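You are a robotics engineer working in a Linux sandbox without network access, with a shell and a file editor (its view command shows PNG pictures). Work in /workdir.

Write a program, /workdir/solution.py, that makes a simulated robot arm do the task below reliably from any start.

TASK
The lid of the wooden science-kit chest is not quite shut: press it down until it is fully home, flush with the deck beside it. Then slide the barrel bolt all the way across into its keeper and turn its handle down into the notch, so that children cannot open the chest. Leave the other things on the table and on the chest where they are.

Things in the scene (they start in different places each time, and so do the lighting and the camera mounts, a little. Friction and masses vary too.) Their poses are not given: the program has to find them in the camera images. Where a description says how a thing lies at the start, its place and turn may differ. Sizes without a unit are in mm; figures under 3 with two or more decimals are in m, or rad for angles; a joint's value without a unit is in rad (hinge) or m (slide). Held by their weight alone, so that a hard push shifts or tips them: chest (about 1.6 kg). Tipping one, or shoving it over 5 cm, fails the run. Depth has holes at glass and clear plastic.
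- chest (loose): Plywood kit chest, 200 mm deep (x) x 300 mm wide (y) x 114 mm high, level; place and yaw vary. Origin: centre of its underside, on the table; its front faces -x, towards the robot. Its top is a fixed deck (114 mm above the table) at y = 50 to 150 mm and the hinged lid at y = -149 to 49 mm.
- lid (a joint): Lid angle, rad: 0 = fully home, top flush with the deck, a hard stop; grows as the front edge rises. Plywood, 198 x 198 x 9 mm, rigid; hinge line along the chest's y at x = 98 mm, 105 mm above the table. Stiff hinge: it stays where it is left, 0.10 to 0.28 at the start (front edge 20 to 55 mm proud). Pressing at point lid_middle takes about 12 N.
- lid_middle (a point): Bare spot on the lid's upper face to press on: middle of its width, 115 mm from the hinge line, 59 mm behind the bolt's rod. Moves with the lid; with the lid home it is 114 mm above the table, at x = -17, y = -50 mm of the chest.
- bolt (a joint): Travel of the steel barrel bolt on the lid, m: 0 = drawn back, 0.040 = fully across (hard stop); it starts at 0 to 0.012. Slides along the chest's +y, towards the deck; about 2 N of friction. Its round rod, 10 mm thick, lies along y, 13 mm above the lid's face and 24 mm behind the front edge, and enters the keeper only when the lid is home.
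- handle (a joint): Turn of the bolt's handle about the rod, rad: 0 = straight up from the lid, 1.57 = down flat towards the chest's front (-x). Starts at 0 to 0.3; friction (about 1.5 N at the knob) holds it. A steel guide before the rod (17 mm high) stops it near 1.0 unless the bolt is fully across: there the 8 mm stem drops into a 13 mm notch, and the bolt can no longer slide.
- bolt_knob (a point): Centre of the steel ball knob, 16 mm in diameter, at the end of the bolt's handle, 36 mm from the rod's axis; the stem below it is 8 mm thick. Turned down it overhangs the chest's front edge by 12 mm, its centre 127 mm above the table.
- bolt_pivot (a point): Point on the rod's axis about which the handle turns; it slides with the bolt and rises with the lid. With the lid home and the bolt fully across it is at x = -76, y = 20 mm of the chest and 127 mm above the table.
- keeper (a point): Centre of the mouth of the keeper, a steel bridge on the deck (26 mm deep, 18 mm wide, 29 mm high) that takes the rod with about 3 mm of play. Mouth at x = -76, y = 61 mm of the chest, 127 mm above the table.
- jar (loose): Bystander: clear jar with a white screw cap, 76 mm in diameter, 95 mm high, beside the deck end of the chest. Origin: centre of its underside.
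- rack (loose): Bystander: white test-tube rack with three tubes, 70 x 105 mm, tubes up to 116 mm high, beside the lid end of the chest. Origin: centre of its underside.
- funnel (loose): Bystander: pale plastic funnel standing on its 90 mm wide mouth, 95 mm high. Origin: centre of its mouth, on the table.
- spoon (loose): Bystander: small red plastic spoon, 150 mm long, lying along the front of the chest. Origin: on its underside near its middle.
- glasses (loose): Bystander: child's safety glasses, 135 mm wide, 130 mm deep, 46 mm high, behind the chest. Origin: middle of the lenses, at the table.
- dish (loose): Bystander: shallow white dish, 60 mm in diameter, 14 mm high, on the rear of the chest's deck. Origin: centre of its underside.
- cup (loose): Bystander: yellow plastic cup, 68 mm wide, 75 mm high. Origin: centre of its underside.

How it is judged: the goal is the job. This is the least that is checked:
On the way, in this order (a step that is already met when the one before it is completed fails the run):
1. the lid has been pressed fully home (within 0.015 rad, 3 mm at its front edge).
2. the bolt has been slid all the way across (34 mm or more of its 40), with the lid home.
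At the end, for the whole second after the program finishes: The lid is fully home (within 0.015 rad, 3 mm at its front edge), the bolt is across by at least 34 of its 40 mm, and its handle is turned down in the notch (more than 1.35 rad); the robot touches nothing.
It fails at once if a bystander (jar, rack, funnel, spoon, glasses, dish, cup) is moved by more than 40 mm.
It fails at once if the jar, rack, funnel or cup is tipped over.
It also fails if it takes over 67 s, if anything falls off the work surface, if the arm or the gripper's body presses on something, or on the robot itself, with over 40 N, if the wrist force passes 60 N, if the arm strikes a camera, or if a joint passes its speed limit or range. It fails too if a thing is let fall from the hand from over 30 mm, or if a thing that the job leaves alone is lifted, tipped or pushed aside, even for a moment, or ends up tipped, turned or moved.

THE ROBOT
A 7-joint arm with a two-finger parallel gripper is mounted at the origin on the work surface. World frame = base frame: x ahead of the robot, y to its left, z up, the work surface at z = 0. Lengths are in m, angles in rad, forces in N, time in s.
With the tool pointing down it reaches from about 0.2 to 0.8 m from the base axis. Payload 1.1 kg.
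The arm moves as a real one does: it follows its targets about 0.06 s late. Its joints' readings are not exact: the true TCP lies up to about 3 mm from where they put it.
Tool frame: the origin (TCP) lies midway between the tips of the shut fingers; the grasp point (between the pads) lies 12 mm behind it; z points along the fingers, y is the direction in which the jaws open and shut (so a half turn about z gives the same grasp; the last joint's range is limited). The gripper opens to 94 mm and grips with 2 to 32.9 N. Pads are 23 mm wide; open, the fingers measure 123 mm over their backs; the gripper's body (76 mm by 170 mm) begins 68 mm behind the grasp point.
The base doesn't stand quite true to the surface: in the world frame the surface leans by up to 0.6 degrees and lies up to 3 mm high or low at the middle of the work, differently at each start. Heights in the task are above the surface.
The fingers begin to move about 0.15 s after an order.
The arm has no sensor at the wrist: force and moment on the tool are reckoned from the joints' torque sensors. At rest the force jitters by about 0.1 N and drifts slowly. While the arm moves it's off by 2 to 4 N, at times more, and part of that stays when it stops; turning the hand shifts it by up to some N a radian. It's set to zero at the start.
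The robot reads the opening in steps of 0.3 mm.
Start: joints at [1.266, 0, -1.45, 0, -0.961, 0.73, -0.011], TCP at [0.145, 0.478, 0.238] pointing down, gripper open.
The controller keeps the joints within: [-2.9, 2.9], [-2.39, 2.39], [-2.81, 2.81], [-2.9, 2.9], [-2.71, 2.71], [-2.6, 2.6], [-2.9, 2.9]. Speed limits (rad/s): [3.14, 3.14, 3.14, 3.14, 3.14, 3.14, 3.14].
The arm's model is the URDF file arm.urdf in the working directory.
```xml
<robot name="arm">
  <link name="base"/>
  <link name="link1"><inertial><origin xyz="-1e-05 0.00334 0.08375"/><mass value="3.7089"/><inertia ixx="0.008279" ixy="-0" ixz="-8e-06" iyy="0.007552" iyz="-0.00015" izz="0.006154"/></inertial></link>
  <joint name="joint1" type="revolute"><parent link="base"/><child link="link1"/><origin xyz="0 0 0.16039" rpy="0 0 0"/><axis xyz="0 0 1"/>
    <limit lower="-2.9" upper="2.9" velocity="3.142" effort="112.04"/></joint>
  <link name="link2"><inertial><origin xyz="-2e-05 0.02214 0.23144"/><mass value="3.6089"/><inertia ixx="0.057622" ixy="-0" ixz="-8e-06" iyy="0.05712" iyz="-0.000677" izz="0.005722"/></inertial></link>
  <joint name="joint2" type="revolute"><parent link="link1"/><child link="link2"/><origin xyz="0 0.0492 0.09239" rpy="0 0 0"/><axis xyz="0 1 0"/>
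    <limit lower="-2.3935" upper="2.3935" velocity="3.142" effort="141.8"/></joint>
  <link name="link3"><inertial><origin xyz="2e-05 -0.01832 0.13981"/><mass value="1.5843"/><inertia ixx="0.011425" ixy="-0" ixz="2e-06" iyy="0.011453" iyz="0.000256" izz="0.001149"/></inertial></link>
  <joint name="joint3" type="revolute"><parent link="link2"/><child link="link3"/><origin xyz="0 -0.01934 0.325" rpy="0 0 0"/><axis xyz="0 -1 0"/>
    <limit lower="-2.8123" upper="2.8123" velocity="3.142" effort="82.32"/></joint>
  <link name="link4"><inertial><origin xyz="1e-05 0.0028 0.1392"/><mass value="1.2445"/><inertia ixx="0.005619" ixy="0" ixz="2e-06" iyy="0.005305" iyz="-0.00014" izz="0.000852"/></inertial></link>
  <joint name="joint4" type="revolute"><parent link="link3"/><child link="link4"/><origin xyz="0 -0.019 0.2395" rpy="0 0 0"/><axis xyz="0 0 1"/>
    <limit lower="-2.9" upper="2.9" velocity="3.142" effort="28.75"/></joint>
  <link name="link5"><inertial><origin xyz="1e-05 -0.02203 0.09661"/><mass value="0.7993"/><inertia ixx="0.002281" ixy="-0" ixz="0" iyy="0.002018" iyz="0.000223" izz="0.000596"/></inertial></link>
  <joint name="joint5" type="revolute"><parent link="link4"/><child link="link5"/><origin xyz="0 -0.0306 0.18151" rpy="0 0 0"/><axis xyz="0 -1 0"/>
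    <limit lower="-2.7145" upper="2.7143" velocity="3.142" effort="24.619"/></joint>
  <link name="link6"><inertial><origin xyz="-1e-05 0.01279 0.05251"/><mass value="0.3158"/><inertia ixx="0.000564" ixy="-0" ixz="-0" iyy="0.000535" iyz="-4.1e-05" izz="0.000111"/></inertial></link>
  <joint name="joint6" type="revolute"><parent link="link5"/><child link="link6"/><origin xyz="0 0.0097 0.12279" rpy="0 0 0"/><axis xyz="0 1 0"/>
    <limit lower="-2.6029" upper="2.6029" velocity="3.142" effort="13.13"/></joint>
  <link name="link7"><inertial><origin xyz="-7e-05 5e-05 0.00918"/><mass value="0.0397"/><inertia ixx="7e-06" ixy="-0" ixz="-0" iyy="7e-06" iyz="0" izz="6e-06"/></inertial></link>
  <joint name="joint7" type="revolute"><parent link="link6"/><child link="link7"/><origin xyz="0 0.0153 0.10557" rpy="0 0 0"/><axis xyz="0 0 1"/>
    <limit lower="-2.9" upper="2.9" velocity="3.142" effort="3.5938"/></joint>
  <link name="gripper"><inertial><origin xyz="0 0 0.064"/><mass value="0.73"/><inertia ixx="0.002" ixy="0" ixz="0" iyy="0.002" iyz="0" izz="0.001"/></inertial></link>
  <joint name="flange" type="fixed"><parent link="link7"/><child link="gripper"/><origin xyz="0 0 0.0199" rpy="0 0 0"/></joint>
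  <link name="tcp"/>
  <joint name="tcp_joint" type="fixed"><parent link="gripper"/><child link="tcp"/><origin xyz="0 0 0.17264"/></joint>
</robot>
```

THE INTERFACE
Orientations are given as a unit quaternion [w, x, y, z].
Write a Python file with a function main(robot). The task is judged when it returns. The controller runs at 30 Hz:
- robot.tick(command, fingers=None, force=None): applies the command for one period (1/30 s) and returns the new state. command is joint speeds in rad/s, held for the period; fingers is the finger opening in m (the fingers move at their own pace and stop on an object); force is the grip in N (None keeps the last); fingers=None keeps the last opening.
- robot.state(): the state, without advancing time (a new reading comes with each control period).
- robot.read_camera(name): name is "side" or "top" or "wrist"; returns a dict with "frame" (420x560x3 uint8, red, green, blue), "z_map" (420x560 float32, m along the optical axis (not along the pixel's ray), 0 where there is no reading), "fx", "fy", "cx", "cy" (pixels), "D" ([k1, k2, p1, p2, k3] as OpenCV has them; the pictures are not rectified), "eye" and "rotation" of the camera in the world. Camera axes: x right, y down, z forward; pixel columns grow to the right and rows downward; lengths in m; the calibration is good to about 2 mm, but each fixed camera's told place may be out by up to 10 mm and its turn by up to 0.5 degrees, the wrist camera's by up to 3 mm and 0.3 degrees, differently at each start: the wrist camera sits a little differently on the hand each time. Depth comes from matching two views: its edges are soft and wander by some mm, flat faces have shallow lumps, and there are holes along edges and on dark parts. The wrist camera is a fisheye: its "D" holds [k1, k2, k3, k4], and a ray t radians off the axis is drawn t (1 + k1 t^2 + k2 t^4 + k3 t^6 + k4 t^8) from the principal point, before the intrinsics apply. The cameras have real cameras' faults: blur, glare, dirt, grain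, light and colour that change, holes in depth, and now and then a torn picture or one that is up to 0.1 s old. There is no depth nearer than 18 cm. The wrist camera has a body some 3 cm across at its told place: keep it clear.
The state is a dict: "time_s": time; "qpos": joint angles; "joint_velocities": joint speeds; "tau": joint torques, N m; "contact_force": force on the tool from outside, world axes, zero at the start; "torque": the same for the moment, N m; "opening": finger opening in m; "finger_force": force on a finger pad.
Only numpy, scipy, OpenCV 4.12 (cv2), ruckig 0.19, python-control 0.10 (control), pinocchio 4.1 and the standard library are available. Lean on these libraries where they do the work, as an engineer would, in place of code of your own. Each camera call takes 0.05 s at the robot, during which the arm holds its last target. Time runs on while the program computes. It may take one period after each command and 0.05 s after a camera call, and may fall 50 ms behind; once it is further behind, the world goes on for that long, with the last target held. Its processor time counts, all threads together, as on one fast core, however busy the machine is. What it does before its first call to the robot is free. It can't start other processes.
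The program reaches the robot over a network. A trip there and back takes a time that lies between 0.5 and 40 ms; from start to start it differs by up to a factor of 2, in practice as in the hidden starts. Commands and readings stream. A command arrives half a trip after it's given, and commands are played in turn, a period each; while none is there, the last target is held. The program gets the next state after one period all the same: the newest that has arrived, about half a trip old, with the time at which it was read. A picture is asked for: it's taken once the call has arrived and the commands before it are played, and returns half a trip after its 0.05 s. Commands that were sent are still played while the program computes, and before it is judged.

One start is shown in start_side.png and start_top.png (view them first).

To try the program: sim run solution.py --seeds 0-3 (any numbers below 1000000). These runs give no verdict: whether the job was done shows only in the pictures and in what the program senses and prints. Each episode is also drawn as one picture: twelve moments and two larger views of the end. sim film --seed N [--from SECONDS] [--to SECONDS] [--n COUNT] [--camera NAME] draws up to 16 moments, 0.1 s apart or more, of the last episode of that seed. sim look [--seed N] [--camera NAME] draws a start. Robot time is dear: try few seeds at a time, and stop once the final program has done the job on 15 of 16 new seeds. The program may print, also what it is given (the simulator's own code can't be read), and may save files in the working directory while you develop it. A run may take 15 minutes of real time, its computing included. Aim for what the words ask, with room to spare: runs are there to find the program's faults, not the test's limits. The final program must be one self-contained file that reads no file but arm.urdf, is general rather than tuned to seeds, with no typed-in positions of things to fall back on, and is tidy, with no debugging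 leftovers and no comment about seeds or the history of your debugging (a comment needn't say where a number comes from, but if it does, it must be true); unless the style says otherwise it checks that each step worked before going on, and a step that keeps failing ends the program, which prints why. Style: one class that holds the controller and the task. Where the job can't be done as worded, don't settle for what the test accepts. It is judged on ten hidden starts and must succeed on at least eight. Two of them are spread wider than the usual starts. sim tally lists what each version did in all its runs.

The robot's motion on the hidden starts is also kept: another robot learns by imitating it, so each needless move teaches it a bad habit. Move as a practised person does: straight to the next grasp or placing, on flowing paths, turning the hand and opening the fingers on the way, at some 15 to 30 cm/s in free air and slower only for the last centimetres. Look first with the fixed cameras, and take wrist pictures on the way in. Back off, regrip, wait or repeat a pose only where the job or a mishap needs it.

View /workdir/start_side.png

View /workdir/start_top.png

```bash
cd /workdir; ls -la; cat arm.urdf | head -80; sim --help; nproc; python -V
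```

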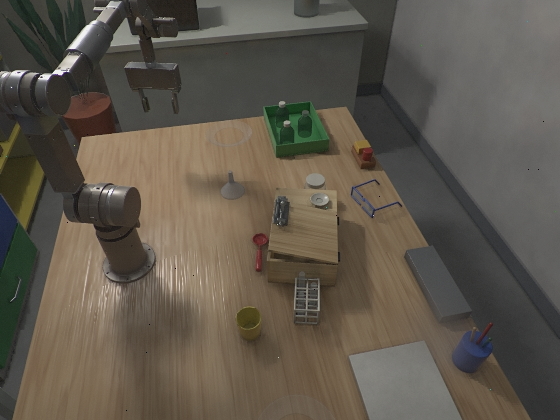

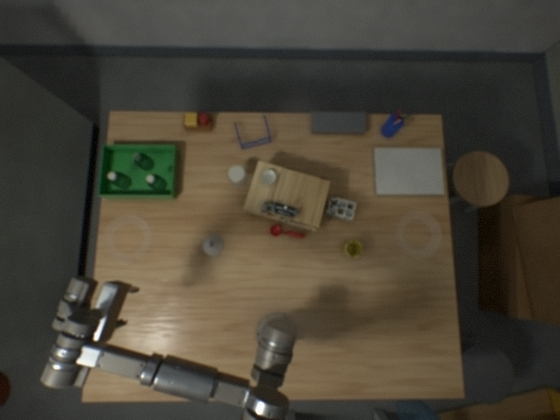

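```text
total 592
drwxr-xr-x  3 agent agent   4096 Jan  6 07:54 .
drwxr-xr-x 23 root  root    4096 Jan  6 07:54 ..
-rw-r--r--  1 agent agent   3451 Jan  1  1970 arm.urdf
drwxr-xr-x  2 agent agent   4096 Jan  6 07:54 pics
-rw-r--r--  1 agent agent 294725 Jan  1  1970 start_side.png
-rw-r--r--  1 agent agent 290888 Jan  1  1970 start_top.png
<robot name="arm">
  <link name="base"/>
  <link name="link1"><inertial><origin xyz="-1e-05 0.00334 0.08375"/><mass value="3.7089"/><inertia ixx="0.008279" ixy="-0" ixz="-8e-06" iyy="0.007552" iyz="-0.00015" izz="0.006154"/></inertial></link>
  <joint name="joint1" type="revolute"><parent link="base"/><child link="link1"/><origin xyz="0 0 0.16039" rpy="0 0 0"/><axis xyz="0 0 1"/>
    <limit lower="-2.9" upper="2.9" velocity="3.142" effort="112.04"/></joint>
  <link name="link2"><inertial><origin xyz="-2e-05 0.02214 0.23144"/><mass value="3.6089"/><inertia ixx="0.057622" ixy="-0" ixz="-8e-06" iyy="0.05712" iyz="-0.000677" izz="0.005722"/></inertial></link>
  <joint name="joint2" type="revolute"><parent link="link1"/><child link="link2"/><origin xyz="0 0.0492 0.09239" rpy="0 0 0"/><axis xyz="0 1 0"/>
    <limit lower="-2.3935" upper="2.3935" velocity="3.142" effort="141.8"/></joint>
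  <link name="link3"><inertial><origin xyz="2e-05 -0.01832 0.13981"/><mass value="1.5843"/><inertia ixx="0.011425" ixy="-0" ixz="2e-06" iyy="0.011453" iyz="0.000256" izz="0.001149"/></inertial></link>
  <joint name="joint3" type="revolute"><parent link="link2"/><child link="link3"/><origin xyz="0 -0.01934 0.325" rpy="0 0 0"/><axis xyz="0 -1 0"/>
    <limit lower="-2.8123" upper="2.8123" velocity="3.142" effort="82.32"/></joint>
  <link name="link4"><inertial><origin xyz="1e-05 0.0028 0.1392"/><mass value="1.2445"/><inertia ixx="0.005619" ixy="0" ixz="2e-06" iyy="0.005305" iyz="-0.00014" izz="0.000852"/></inertial></link>
  <joint name="joint4" type="revolute"><parent link="link3"/><child link="link4"/><origin xyz="0 -0.019 0.2395" rpy="0 0 0"/><axis xyz="0 0 1"/>
    <limit lower="-2.9" upper="2.9" velocity="3.142" effort="28.75"/></joint>
  <link name="link5"><inertial><origin xyz="1e-05 -0.02203 0.09661"/><mass value="0.7993"/><inertia ixx="0.002281" ixy="-0" ixz="0" iyy="0.002018" iyz="0.000223" izz="0.000596"/></inertial></link>
  <joint name="joint5" type="revolute"><parent link="link4"/><child link="link5"/><origin xyz="0 -0.0306 0.18151" rpy="0 0 0"/><axis xyz="0 -1 0"/>
    <limit lower="-2.7145" upper="2.7143" velocity="3.142" effort="24.619"/></joint>
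  <link name="link6"><inertial><origin xyz="-1e-05 0.01279 0.05251"/><mass value="0.3158"/><inertia ixx="0.000564" ixy="-0" ixz="-0" iyy="0.000535" iyz="-4.1e-05" izz="0.000111"/></inertial></link>
  <joint name="joint6" type="revolute"><parent link="link5"/><child link="link6"/><origin xyz="0 0.0097 0.12279" rpy="0 0 0"/><axis xyz="0 1 0"/>
    <limit lower="-2.6029" upper="2.6029" velocity="3.142" effort="13.13"/></joint>
  <link name="link7"><inertial><origin xyz="-7e-05 5e-05 0.00918"/><mass value="0.0397"/><inertia ixx="7e-06" ixy="-0" ixz="-0" iyy="7e-06" iyz="0" izz="6e-06"/></inertial></link>
  <joint name="joint7" type="revolute"><parent link="link6"/><child link="link7"/><origin xyz="0 0.0153 0.10557" rpy="0 0 0"/><axis xyz="0 0 1"/>
    <limit lower="-2.9" upper="2.9" velocity="3.142" effort="3.5938"/></joint>
  <link name="gripper"><inertial><origin xyz="0 0 0.064"/><mass value="0.73"/><inertia ixx="0.002" ixy="0" ixz="0" iyy="0.002" iyz="0" izz="0.001"/></inertial></link>
  <joint name="flange" type="fixed"><parent link="link7"/><child link="gripper"/><origin xyz="0 0 0.0199" rpy="0 0 0"/></joint>
  <link name="tcp"/>
  <joint name="tcp_joint" type="fixed"><parent link="gripper"/><child link="tcp"/><origin xyz="0 0 0.17264"/></joint>
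</robot>usage: sim [-h] {run,look,film,tally} ...

positional arguments:
  {run,look,film,tally}

options:
  -h, --help            show this help message and exit
4
Python 3.13.15
```

```bash
cd /workdir; sim run --help; sim look --help; sim film --help; ls pics
cat > probe0.py <<'E'
import numpy as np, pickle, os, time
def main(robot):
    s=robot.state(); print(s)
    out={'state':s}
    for n in ['side','top','wrist']:
        out[n]=robot.read_camera(n)
        print(n,{k:v for k,v in out[n].items() if k not in('frame','z_map')})
    os.makedirs('data',exist_ok=True)
    pickle.dump(out,open('data/start_%d.pkl'%(time.time()*1000),'wb'))
E
sim run probe0.py --seeds 0-0; ls data pics
```

```text
usage: sim run [-h] [--seeds SEEDS] [--film] program

positional arguments:
  program

options:
  -h, --help     show this help message and exit
  --seeds SEEDS
  --film
usage: sim look [-h] [--seed SEED] [--camera CAMERA]

options:
  -h, --help       show this help message and exit
  --seed SEED
  --camera CAMERA
usage: sim film [-h] [--seed SEED] [--from START] [--to STOP] [--n N]
                [--camera CAMERA]

options:
  -h, --help       show this help message and exit
  --seed SEED
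  --from START
  --to STOP
  --n N
  --camera CAMERA
seed 0: ran (1.45 s)
  peaks (forces smoothed over 0.04 s; joint_speed as a share of its limit): {'wrist_N': 0.02, 'joint_speed': 0.0}
  printed:
    {'time_s': 0.0, 'qpos': array([ 1.26548172e+00,  9.73953970e-04, -1.45149699e+00,  1.00079058e-04,
           -9.61321854e-01,  7.29553352e-01, -1.04638578e-02]), 'joint_velocities': array([-9.49060500e-04, -4.70519292e-04, -4.66903117e-04, -4.53245351e-04,
           -1.99723562e-06,  1.65963678e-03,  7.12252428e-05]), 'tau': array([-3.43352061e-02, -1.58466879e+01,  1.58085194e+01, -4.49679683e-01,
            1.34613023e+00, -2.24846041e-03,  1.60405286e-02]), 'contact_force': array([0., 0., 0.]), 'torque': array([-0.00435884, -0.00281946, -0.00655639]), 'finger_force': 0.0, 'opening': 0.09405}
    side {'fx': 405.74333333333334, 'fy': 405.88916666666665, 'cx': 281.18, 'cy': 209.58166666666665, 'D': array([ 8.700e-03, -5.664e-02, -3.500e-04,  8.000e-05,  3.764e-02]), 'eye': array([ 0.33868831, -0.85860455,  0.97348337]), 'rotation': array([-0.38262163,  0.91899435, -0.08760346,  0.03709041])}
    top {'fx': 304.59333333333336, 'fy': 304.59333333333336, 'cx': 287.24666666666667, 'cy': 210.52666666666667, 'D': array([0., 0., 0., 0., 0.]), 'eye': array([ 0.29152171, -0.04026911,  1.26678205]), 'rotation': array([ 0.06640791, -0.70037214,  0.70777987, -0.06416006])}
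    wrist {'fx': 189.95666666666668, 'fy': 169.06166666666667, 'cx': 279.37166666666667, 'cy': 215.15833333333333, 'D': array([-0.01477, -0.03108,  0.00975, -0.00104]), 'eye': array([0.17568727, 0.54409064, 0.39041574]), 'rotation': array([ 0.13276885,  0.98022014, -0.14540184, -0.01998045])}
1 run
data:
start_1799222160228.pkl

pics:
```

```bash
cd /workdir; sim run probe0.py --seeds 1-11 | grep -v "^    [{ ]" | grep -v peaks | cut -c1-400 | tail -20; ls data pics; python -c "import cv2,pinocchio,ruckig,scipy;print(scipy.__version__)"; python -c "import matplotlib"
```

```text
  printed:
    side {'fx': 405.74333333333334, 'fy': 405.88916666666665, 'cx': 281.18, 'cy': 209.58166666666665, 'D': array([ 8.700e-03, -5.664e-02, -3.500e-04,  8.000e-05,  3.764e-02]), 'eye': array([ 0.35445413, -0.8521867 ,  1.01859865]), 'rotation': array([-0.37277303,  0.92354158, -0.08459102,  0.03091225])}
    top {'fx': 304.59333333333336, 'fy': 304.59333333333336, 'cx': 287.24666666666667, 'cy': 210.52666666666667, 'D': array([0., 0., 0., 0., 0.]), 'eye': array([ 0.30572982, -0.01514694,  1.28280019]), 'rotation': array([-0.04786314,  0.71328955, -0.69580233,  0.06918277])}
    wrist {'fx': 189.95666666666668, 'fy': 169.06166666666667, 'cx': 279.37166666666667, 'cy': 215.15833333333333, 'D': array([-0.01477, -0.03108,  0.00975, -0.00104]), 'eye': array([0.17568652, 0.54409248, 0.39041354]), 'rotation': array([ 0.13276861,  0.98022033, -0.14540072, -0.01998073])}
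seed 9: ran (1.45 s)
  printed:
    side {'fx': 405.74333333333334, 'fy': 405.88916666666665, 'cx': 281.18, 'cy': 209.58166666666665, 'D': array([ 8.700e-03, -5.664e-02, -3.500e-04,  8.000e-05,  3.764e-02]), 'eye': array([ 0.35760219, -0.83179381,  0.99980679]), 'rotation': array([-0.37228176,  0.92424622, -0.07722113,  0.03481537])}
    top {'fx': 304.59333333333336, 'fy': 304.59333333333336, 'cx': 287.24666666666667, 'cy': 210.52666666666667, 'D': array([0., 0., 0., 0., 0.]), 'eye': array([ 0.29249157, -0.01630074,  1.28928233]), 'rotation': array([ 0.06429335, -0.69405229,  0.71371725, -0.06903242])}
    wrist {'fx': 189.95666666666668, 'fy': 169.06166666666667, 'cx': 279.37166666666667, 'cy': 215.15833333333333, 'D': array([-0.01477, -0.03108,  0.00975, -0.00104]), 'eye': array([0.17568526, 0.54409131, 0.39041466]), 'rotation': array([ 0.13276824,  0.98022056, -0.14539946, -0.01998109])}
seed 10: ran (1.46 s)
  printed:
    side {'fx': 405.74333333333334, 'fy': 405.88916666666665, 'cx': 281.18, 'cy': 209.58166666666665, 'D': array([ 8.700e-03, -5.664e-02, -3.500e-04,  8.000e-05,  3.764e-02]), 'eye': array([ 0.35996524, -0.83326377,  1.01503939]), 'rotation': array([-0.37148142,  0.92492468, -0.07321238,  0.03399778])}
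    top {'fx': 304.59333333333336, 'fy': 304.59333333333336, 'cx': 287.24666666666667, 'cy': 210.52666666666667, 'D': array([0., 0., 0., 0., 0.]), 'eye': array([ 0.31690237, -0.03758358,  1.29468657]), 'rotation': array([-0.04863509,  0.71420211, -0.69648453,  0.04959094])}
    wrist {'fx': 189.95666666666668, 'fy': 169.06166666666667, 'cx': 279.37166666666667, 'cy': 215.15833333333333, 'D': array([-0.01477, -0.03108,  0.00975, -0.00104]), 'eye': array([0.17568406, 0.54409117, 0.39041552]), 'rotation': array([ 0.13276883,  0.98022052, -0.14539906, -0.01998191])}
seed 11: ran (1.46 s)
  printed:
    side {'fx': 405.74333333333334, 'fy': 405.88916666666665, 'cx': 281.18, 'cy': 209.58166666666665, 'D': array([ 8.700e-03, -5.664e-02, -3.500e-04,  8.000e-05,  3.764e-02]), 'eye': array([ 0.3427207 , -0.85228565,  1.02176949]), 'rotation': array([-0.37383849,  0.92429451, -0.07096673,  0.029802  ])}
    top {'fx': 304.59333333333336, 'fy': 304.59333333333336, 'cx': 287.24666666666667, 'cy': 210.52666666666667, 'D': array([0., 0., 0., 0., 0.]), 'eye': array([ 0.27068553, -0.02642594,  1.29068206]), 'rotation': array([ 0.07004506, -0.70184206,  0.70613645, -0.06231153])}
    wrist {'fx': 189.95666666666668, 'fy': 169.06166666666667, 'cx': 279.37166666666667, 'cy': 215.15833333333333, 'D': array([-0.01477, -0.03108,  0.00975, -0.00104]), 'eye': array([0.1756915 , 0.54408918, 0.39041246]), 'rotation': array([ 0.13276896,  0.98021982, -0.14540414, -0.01997857])}
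11 run
data:
start_1799222160228.pkl
start_1799222168753.pkl
start_1799222168820.pkl
start_1799222168854.pkl
start_1799222168855.pkl
start_1799222172931.pkl
start_1799222172972.pkl
start_1799222173002.pkl
start_1799222173272.pkl
start_1799222176404.pkl
start_1799222176497.pkl
start_1799222176618.pkl

pics:
1.16.1
```

```bash
cd /workdir; cat > util.py <<'E'
import numpy as np, cv2, pickle, glob
from scipy.spatial.transform import Rotation as Rot
def R_of(q): return Rot.from_quat([q[1],q[2],q[3],q[0]]).as_matrix()
def rays(c,fish):
    K=np.array([[c['fx'],0,c['cx']],[0,c['fy'],c['cy']],[0,0,1]])
    u,v=np.meshgrid(np.arange(560.),np.arange(420.))
    p=np.stack([u,v],-1).reshape(-1,1,2)
    n=(cv2.fisheye.undistortPoints(p,K,np.array(c['D'])) if fish else cv2.undistortPoints(p,K,np.array(c['D']))).reshape(420,560,2)
    return np.dstack([n,np.ones((420,560))])
def cloud(c,fish=False):
    P=rays(c,fish)*c['z_map'][...,None]
    return P@R_of(c['rotation']).T+c['eye'], c['z_map']>0
E
cat > v0.py <<'E'
from util import *
fs=sorted(glob.glob('data/start_*'))
T=[];H=[];S=[];SH=[]
for f in fs:
    d=pickle.load(open(f,'rb'))
    c=d['top'];P,m=cloud(c)
    T.append(cv2.resize(c['frame'][110:290,190:390,::-1],None,fx=2,fy=2))
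    h=cv2.applyColorMap(np.clip((P[...,2]+.02)/.2*255,0,255).astype('u1'),cv2.COLORMAP_TURBO);h[~m]=0
    H.append(cv2.resize(h[110:290,190:390],None,fx=2,fy=2,interpolation=0))
    c=d['side'];P,m=cloud(c)
    S.append(cv2.resize(c['frame'][140:320,200:400,::-1],None,fx=2,fy=2))
    h=cv2.applyColorMap(np.clip((P[...,2]+.02)/.2*255,0,255).astype('u1'),cv2.COLORMAP_TURBO);h[~m]=0
    SH.append(cv2.resize(h[140:320,200:400],None,fx=2,fy=2,interpolation=0))
g=lambda L:np.vstack([np.hstack(L[i:i+4]) for i in range(0,12,4)])
for n,L in zip(['T','H','S','SH'],[T,H,S,SH]): cv2.imwrite('pics/%s.png'%n,g(L))
cv2.imwrite('pics/w.png',d['wrist']['frame'][...,::-1])
E
python v0.py
```

View /workdir/pics/T.png

View /workdir/pics/H.png

View /workdir/pics/S.png

View /workdir/pics/SH.png

View /workdir/pics/w.png

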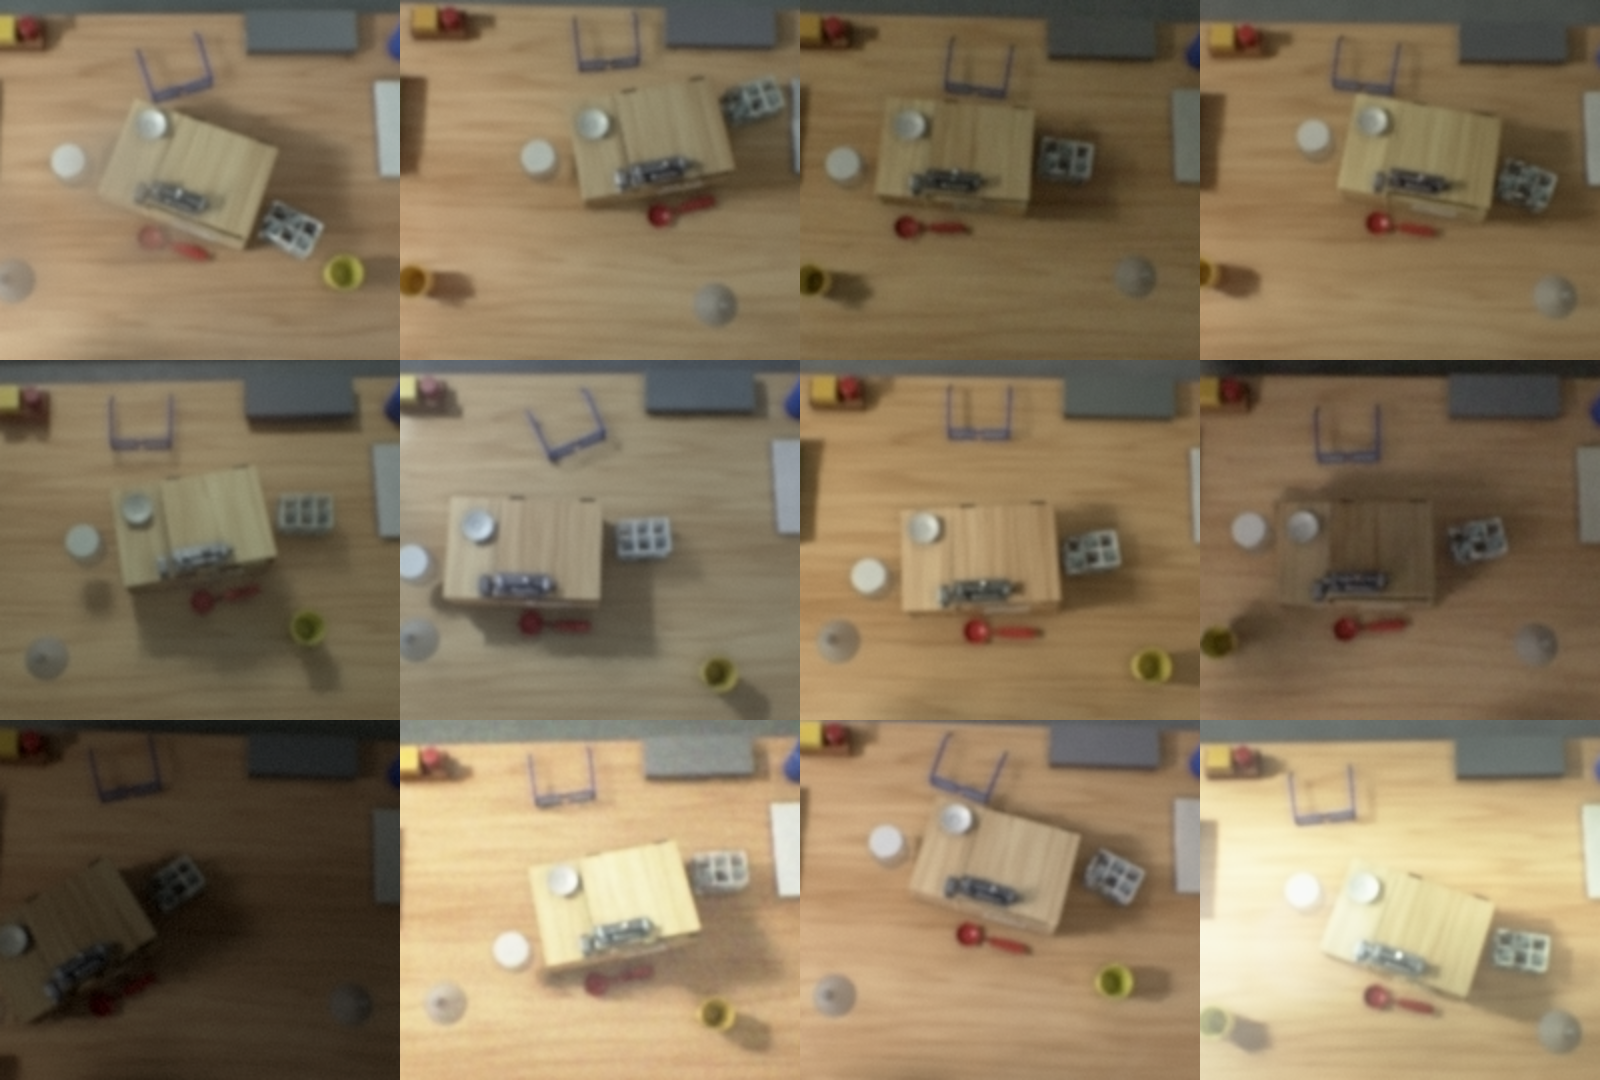

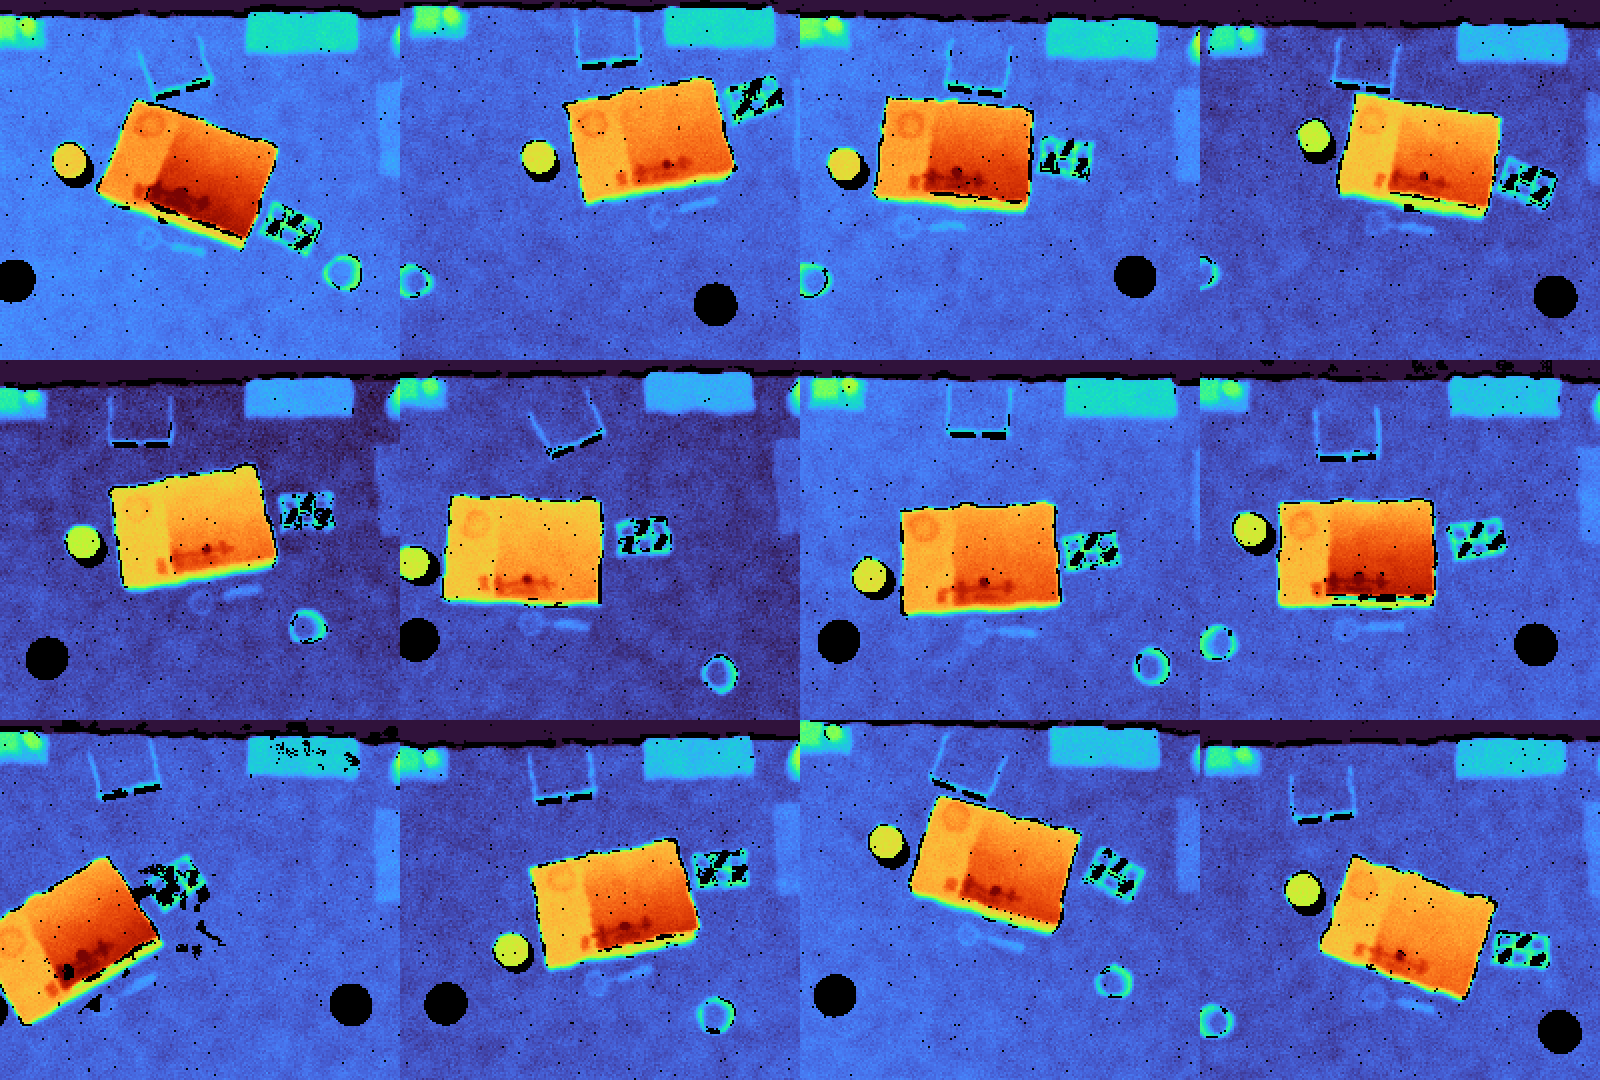

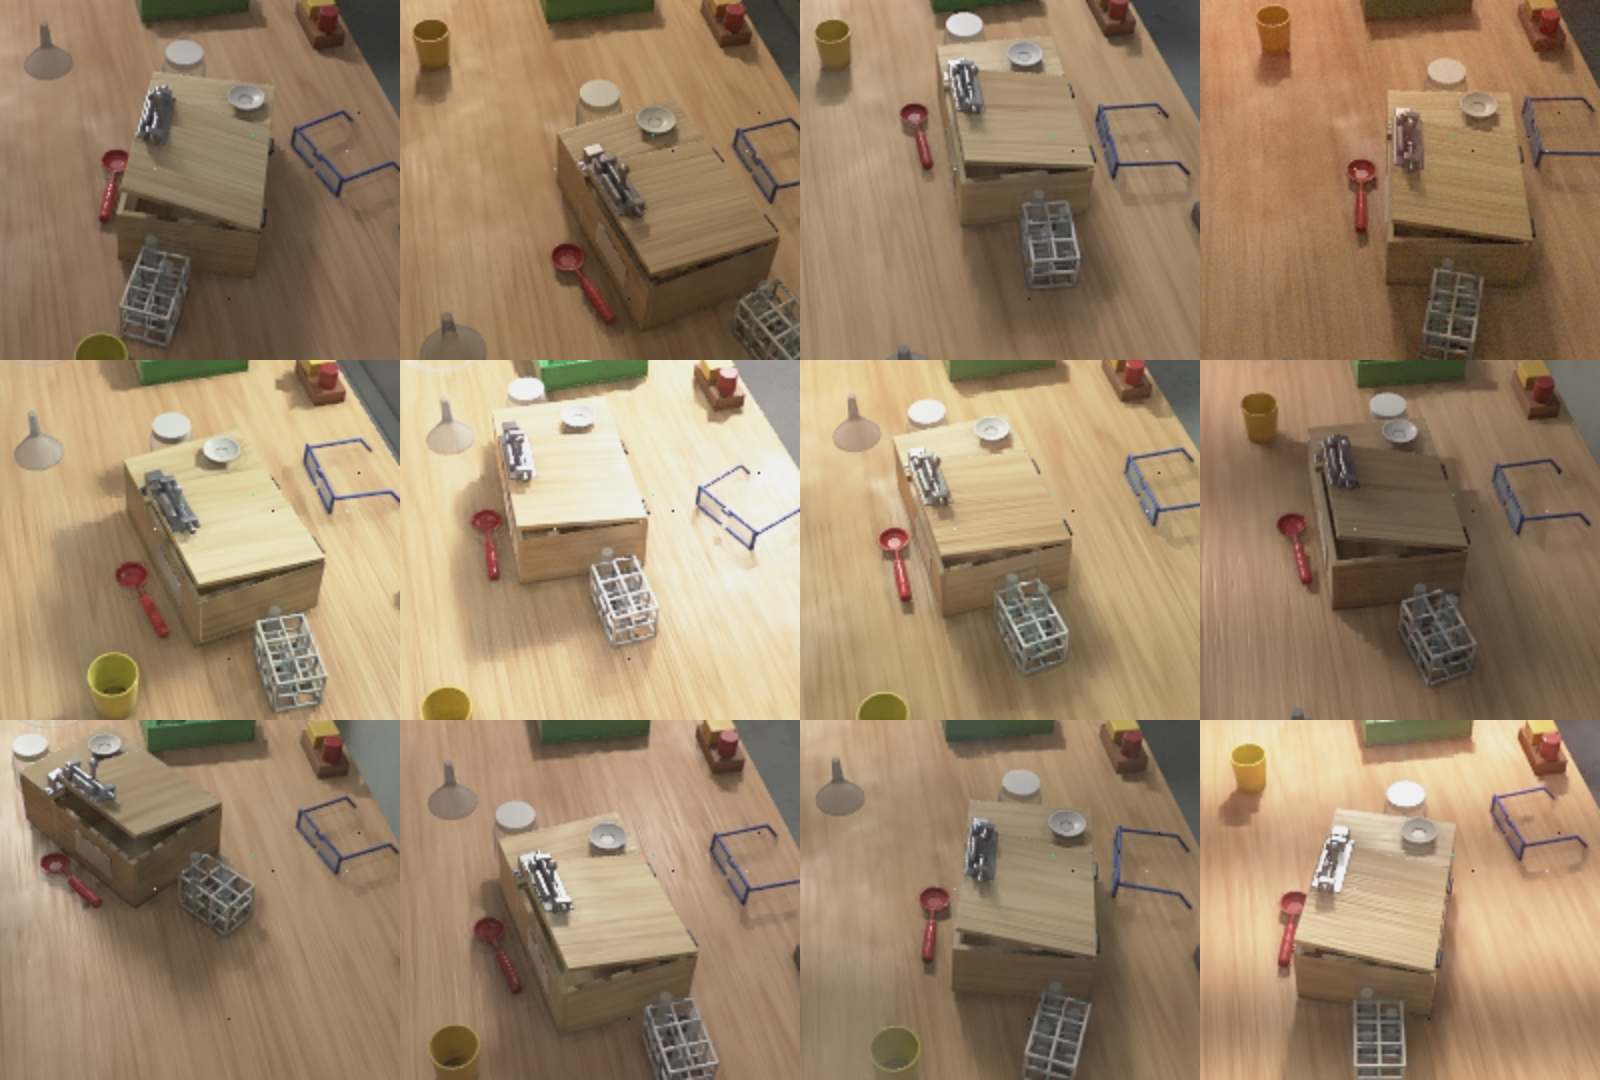

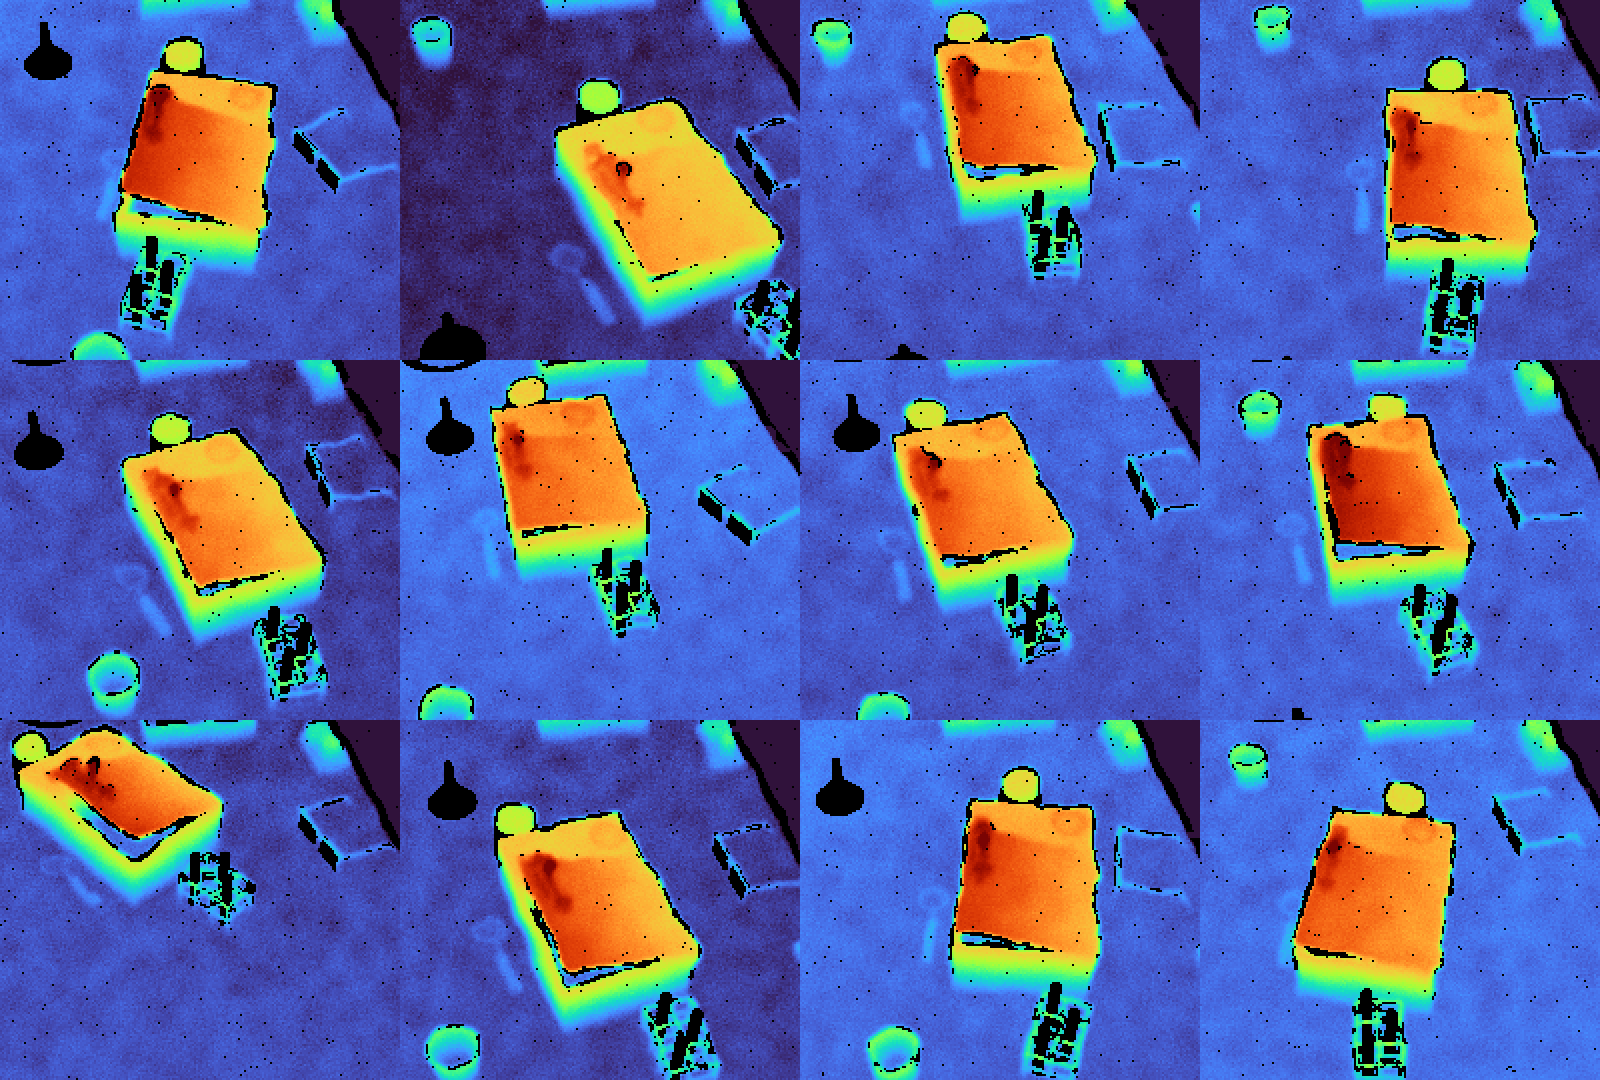

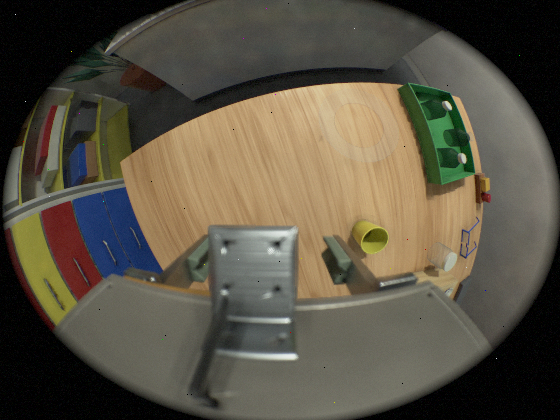

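```bash
cd /workdir; cat > v1.py <<'E'
from util import *
import pinocchio as pin
np.set_printoptions(precision=4,suppress=True)
fs=sorted(glob.glob('data/start_*'))
m=pin.buildModelFromUrdf('arm.urdf');D=m.createData();fid=m.getFrameId('tcp')
L=[]
for f in fs[:3]:
    d=pickle.load(open(f,'rb'));c=d['wrist']
    pin.framesForwardKinematics(m,D,d['state']['qpos']);T=D.oMf[fid]
    print(T.rotation,T.translation)
    print('cam in tool',T.rotation.T@(c['eye']-T.translation));print(T.rotation.T@R_of(c['rotation']))
    P,k=cloud(c,True)
    h=cv2.applyColorMap(np.clip((P[...,2]+.02)/.2*255,0,255).astype('u1'),cv2.COLORMAP_TURBO);h[~k]=0
    L.append(np.vstack([c['frame'][...,::-1],h]))
cv2.imwrite('pics/w.png',np.hstack(L))
E
python v1.py; sim look --seed 1 --camera wrist; sim look --seed 1 --camera x
```

View /workdir/pics/w.png

```text
[[-0.2906 -0.9568 -0.0006]
 [-0.9568  0.2906 -0.0016]
 [ 0.0018  0.0001 -1.    ]] [0.1451 0.478  0.2377]
cam in tool [-0.0718 -0.01   -0.1529]
[[-0.0002  0.9644  0.2644]
 [-1.     -0.0003  0.0004]
 [ 0.0004 -0.2644  0.9644]]
[[-0.2905 -0.9569 -0.0006]
 [-0.9569  0.2905 -0.0017]
 [ 0.0018  0.0001 -1.    ]] [0.1451 0.478  0.2377]
cam in tool [-0.0718 -0.0101 -0.1529]
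[[-0.0002  0.9644  0.2643]
 [-1.     -0.0003  0.0004]
 [ 0.0004 -0.2643  0.9644]]
[[-0.2905 -0.9569 -0.0007]
 [-0.9569  0.2905 -0.0018]
 [ 0.0019  0.0001 -1.    ]] [0.1451 0.478  0.2377]
cam in tool [-0.0718 -0.0101 -0.1529]
[[-0.0002  0.9644  0.2643]
 [-1.     -0.0003  0.0004]
 [ 0.0004 -0.2643  0.9644]]
picture: /workdir/pics/look_1.png
refused: cameras: side, top, wrist
```

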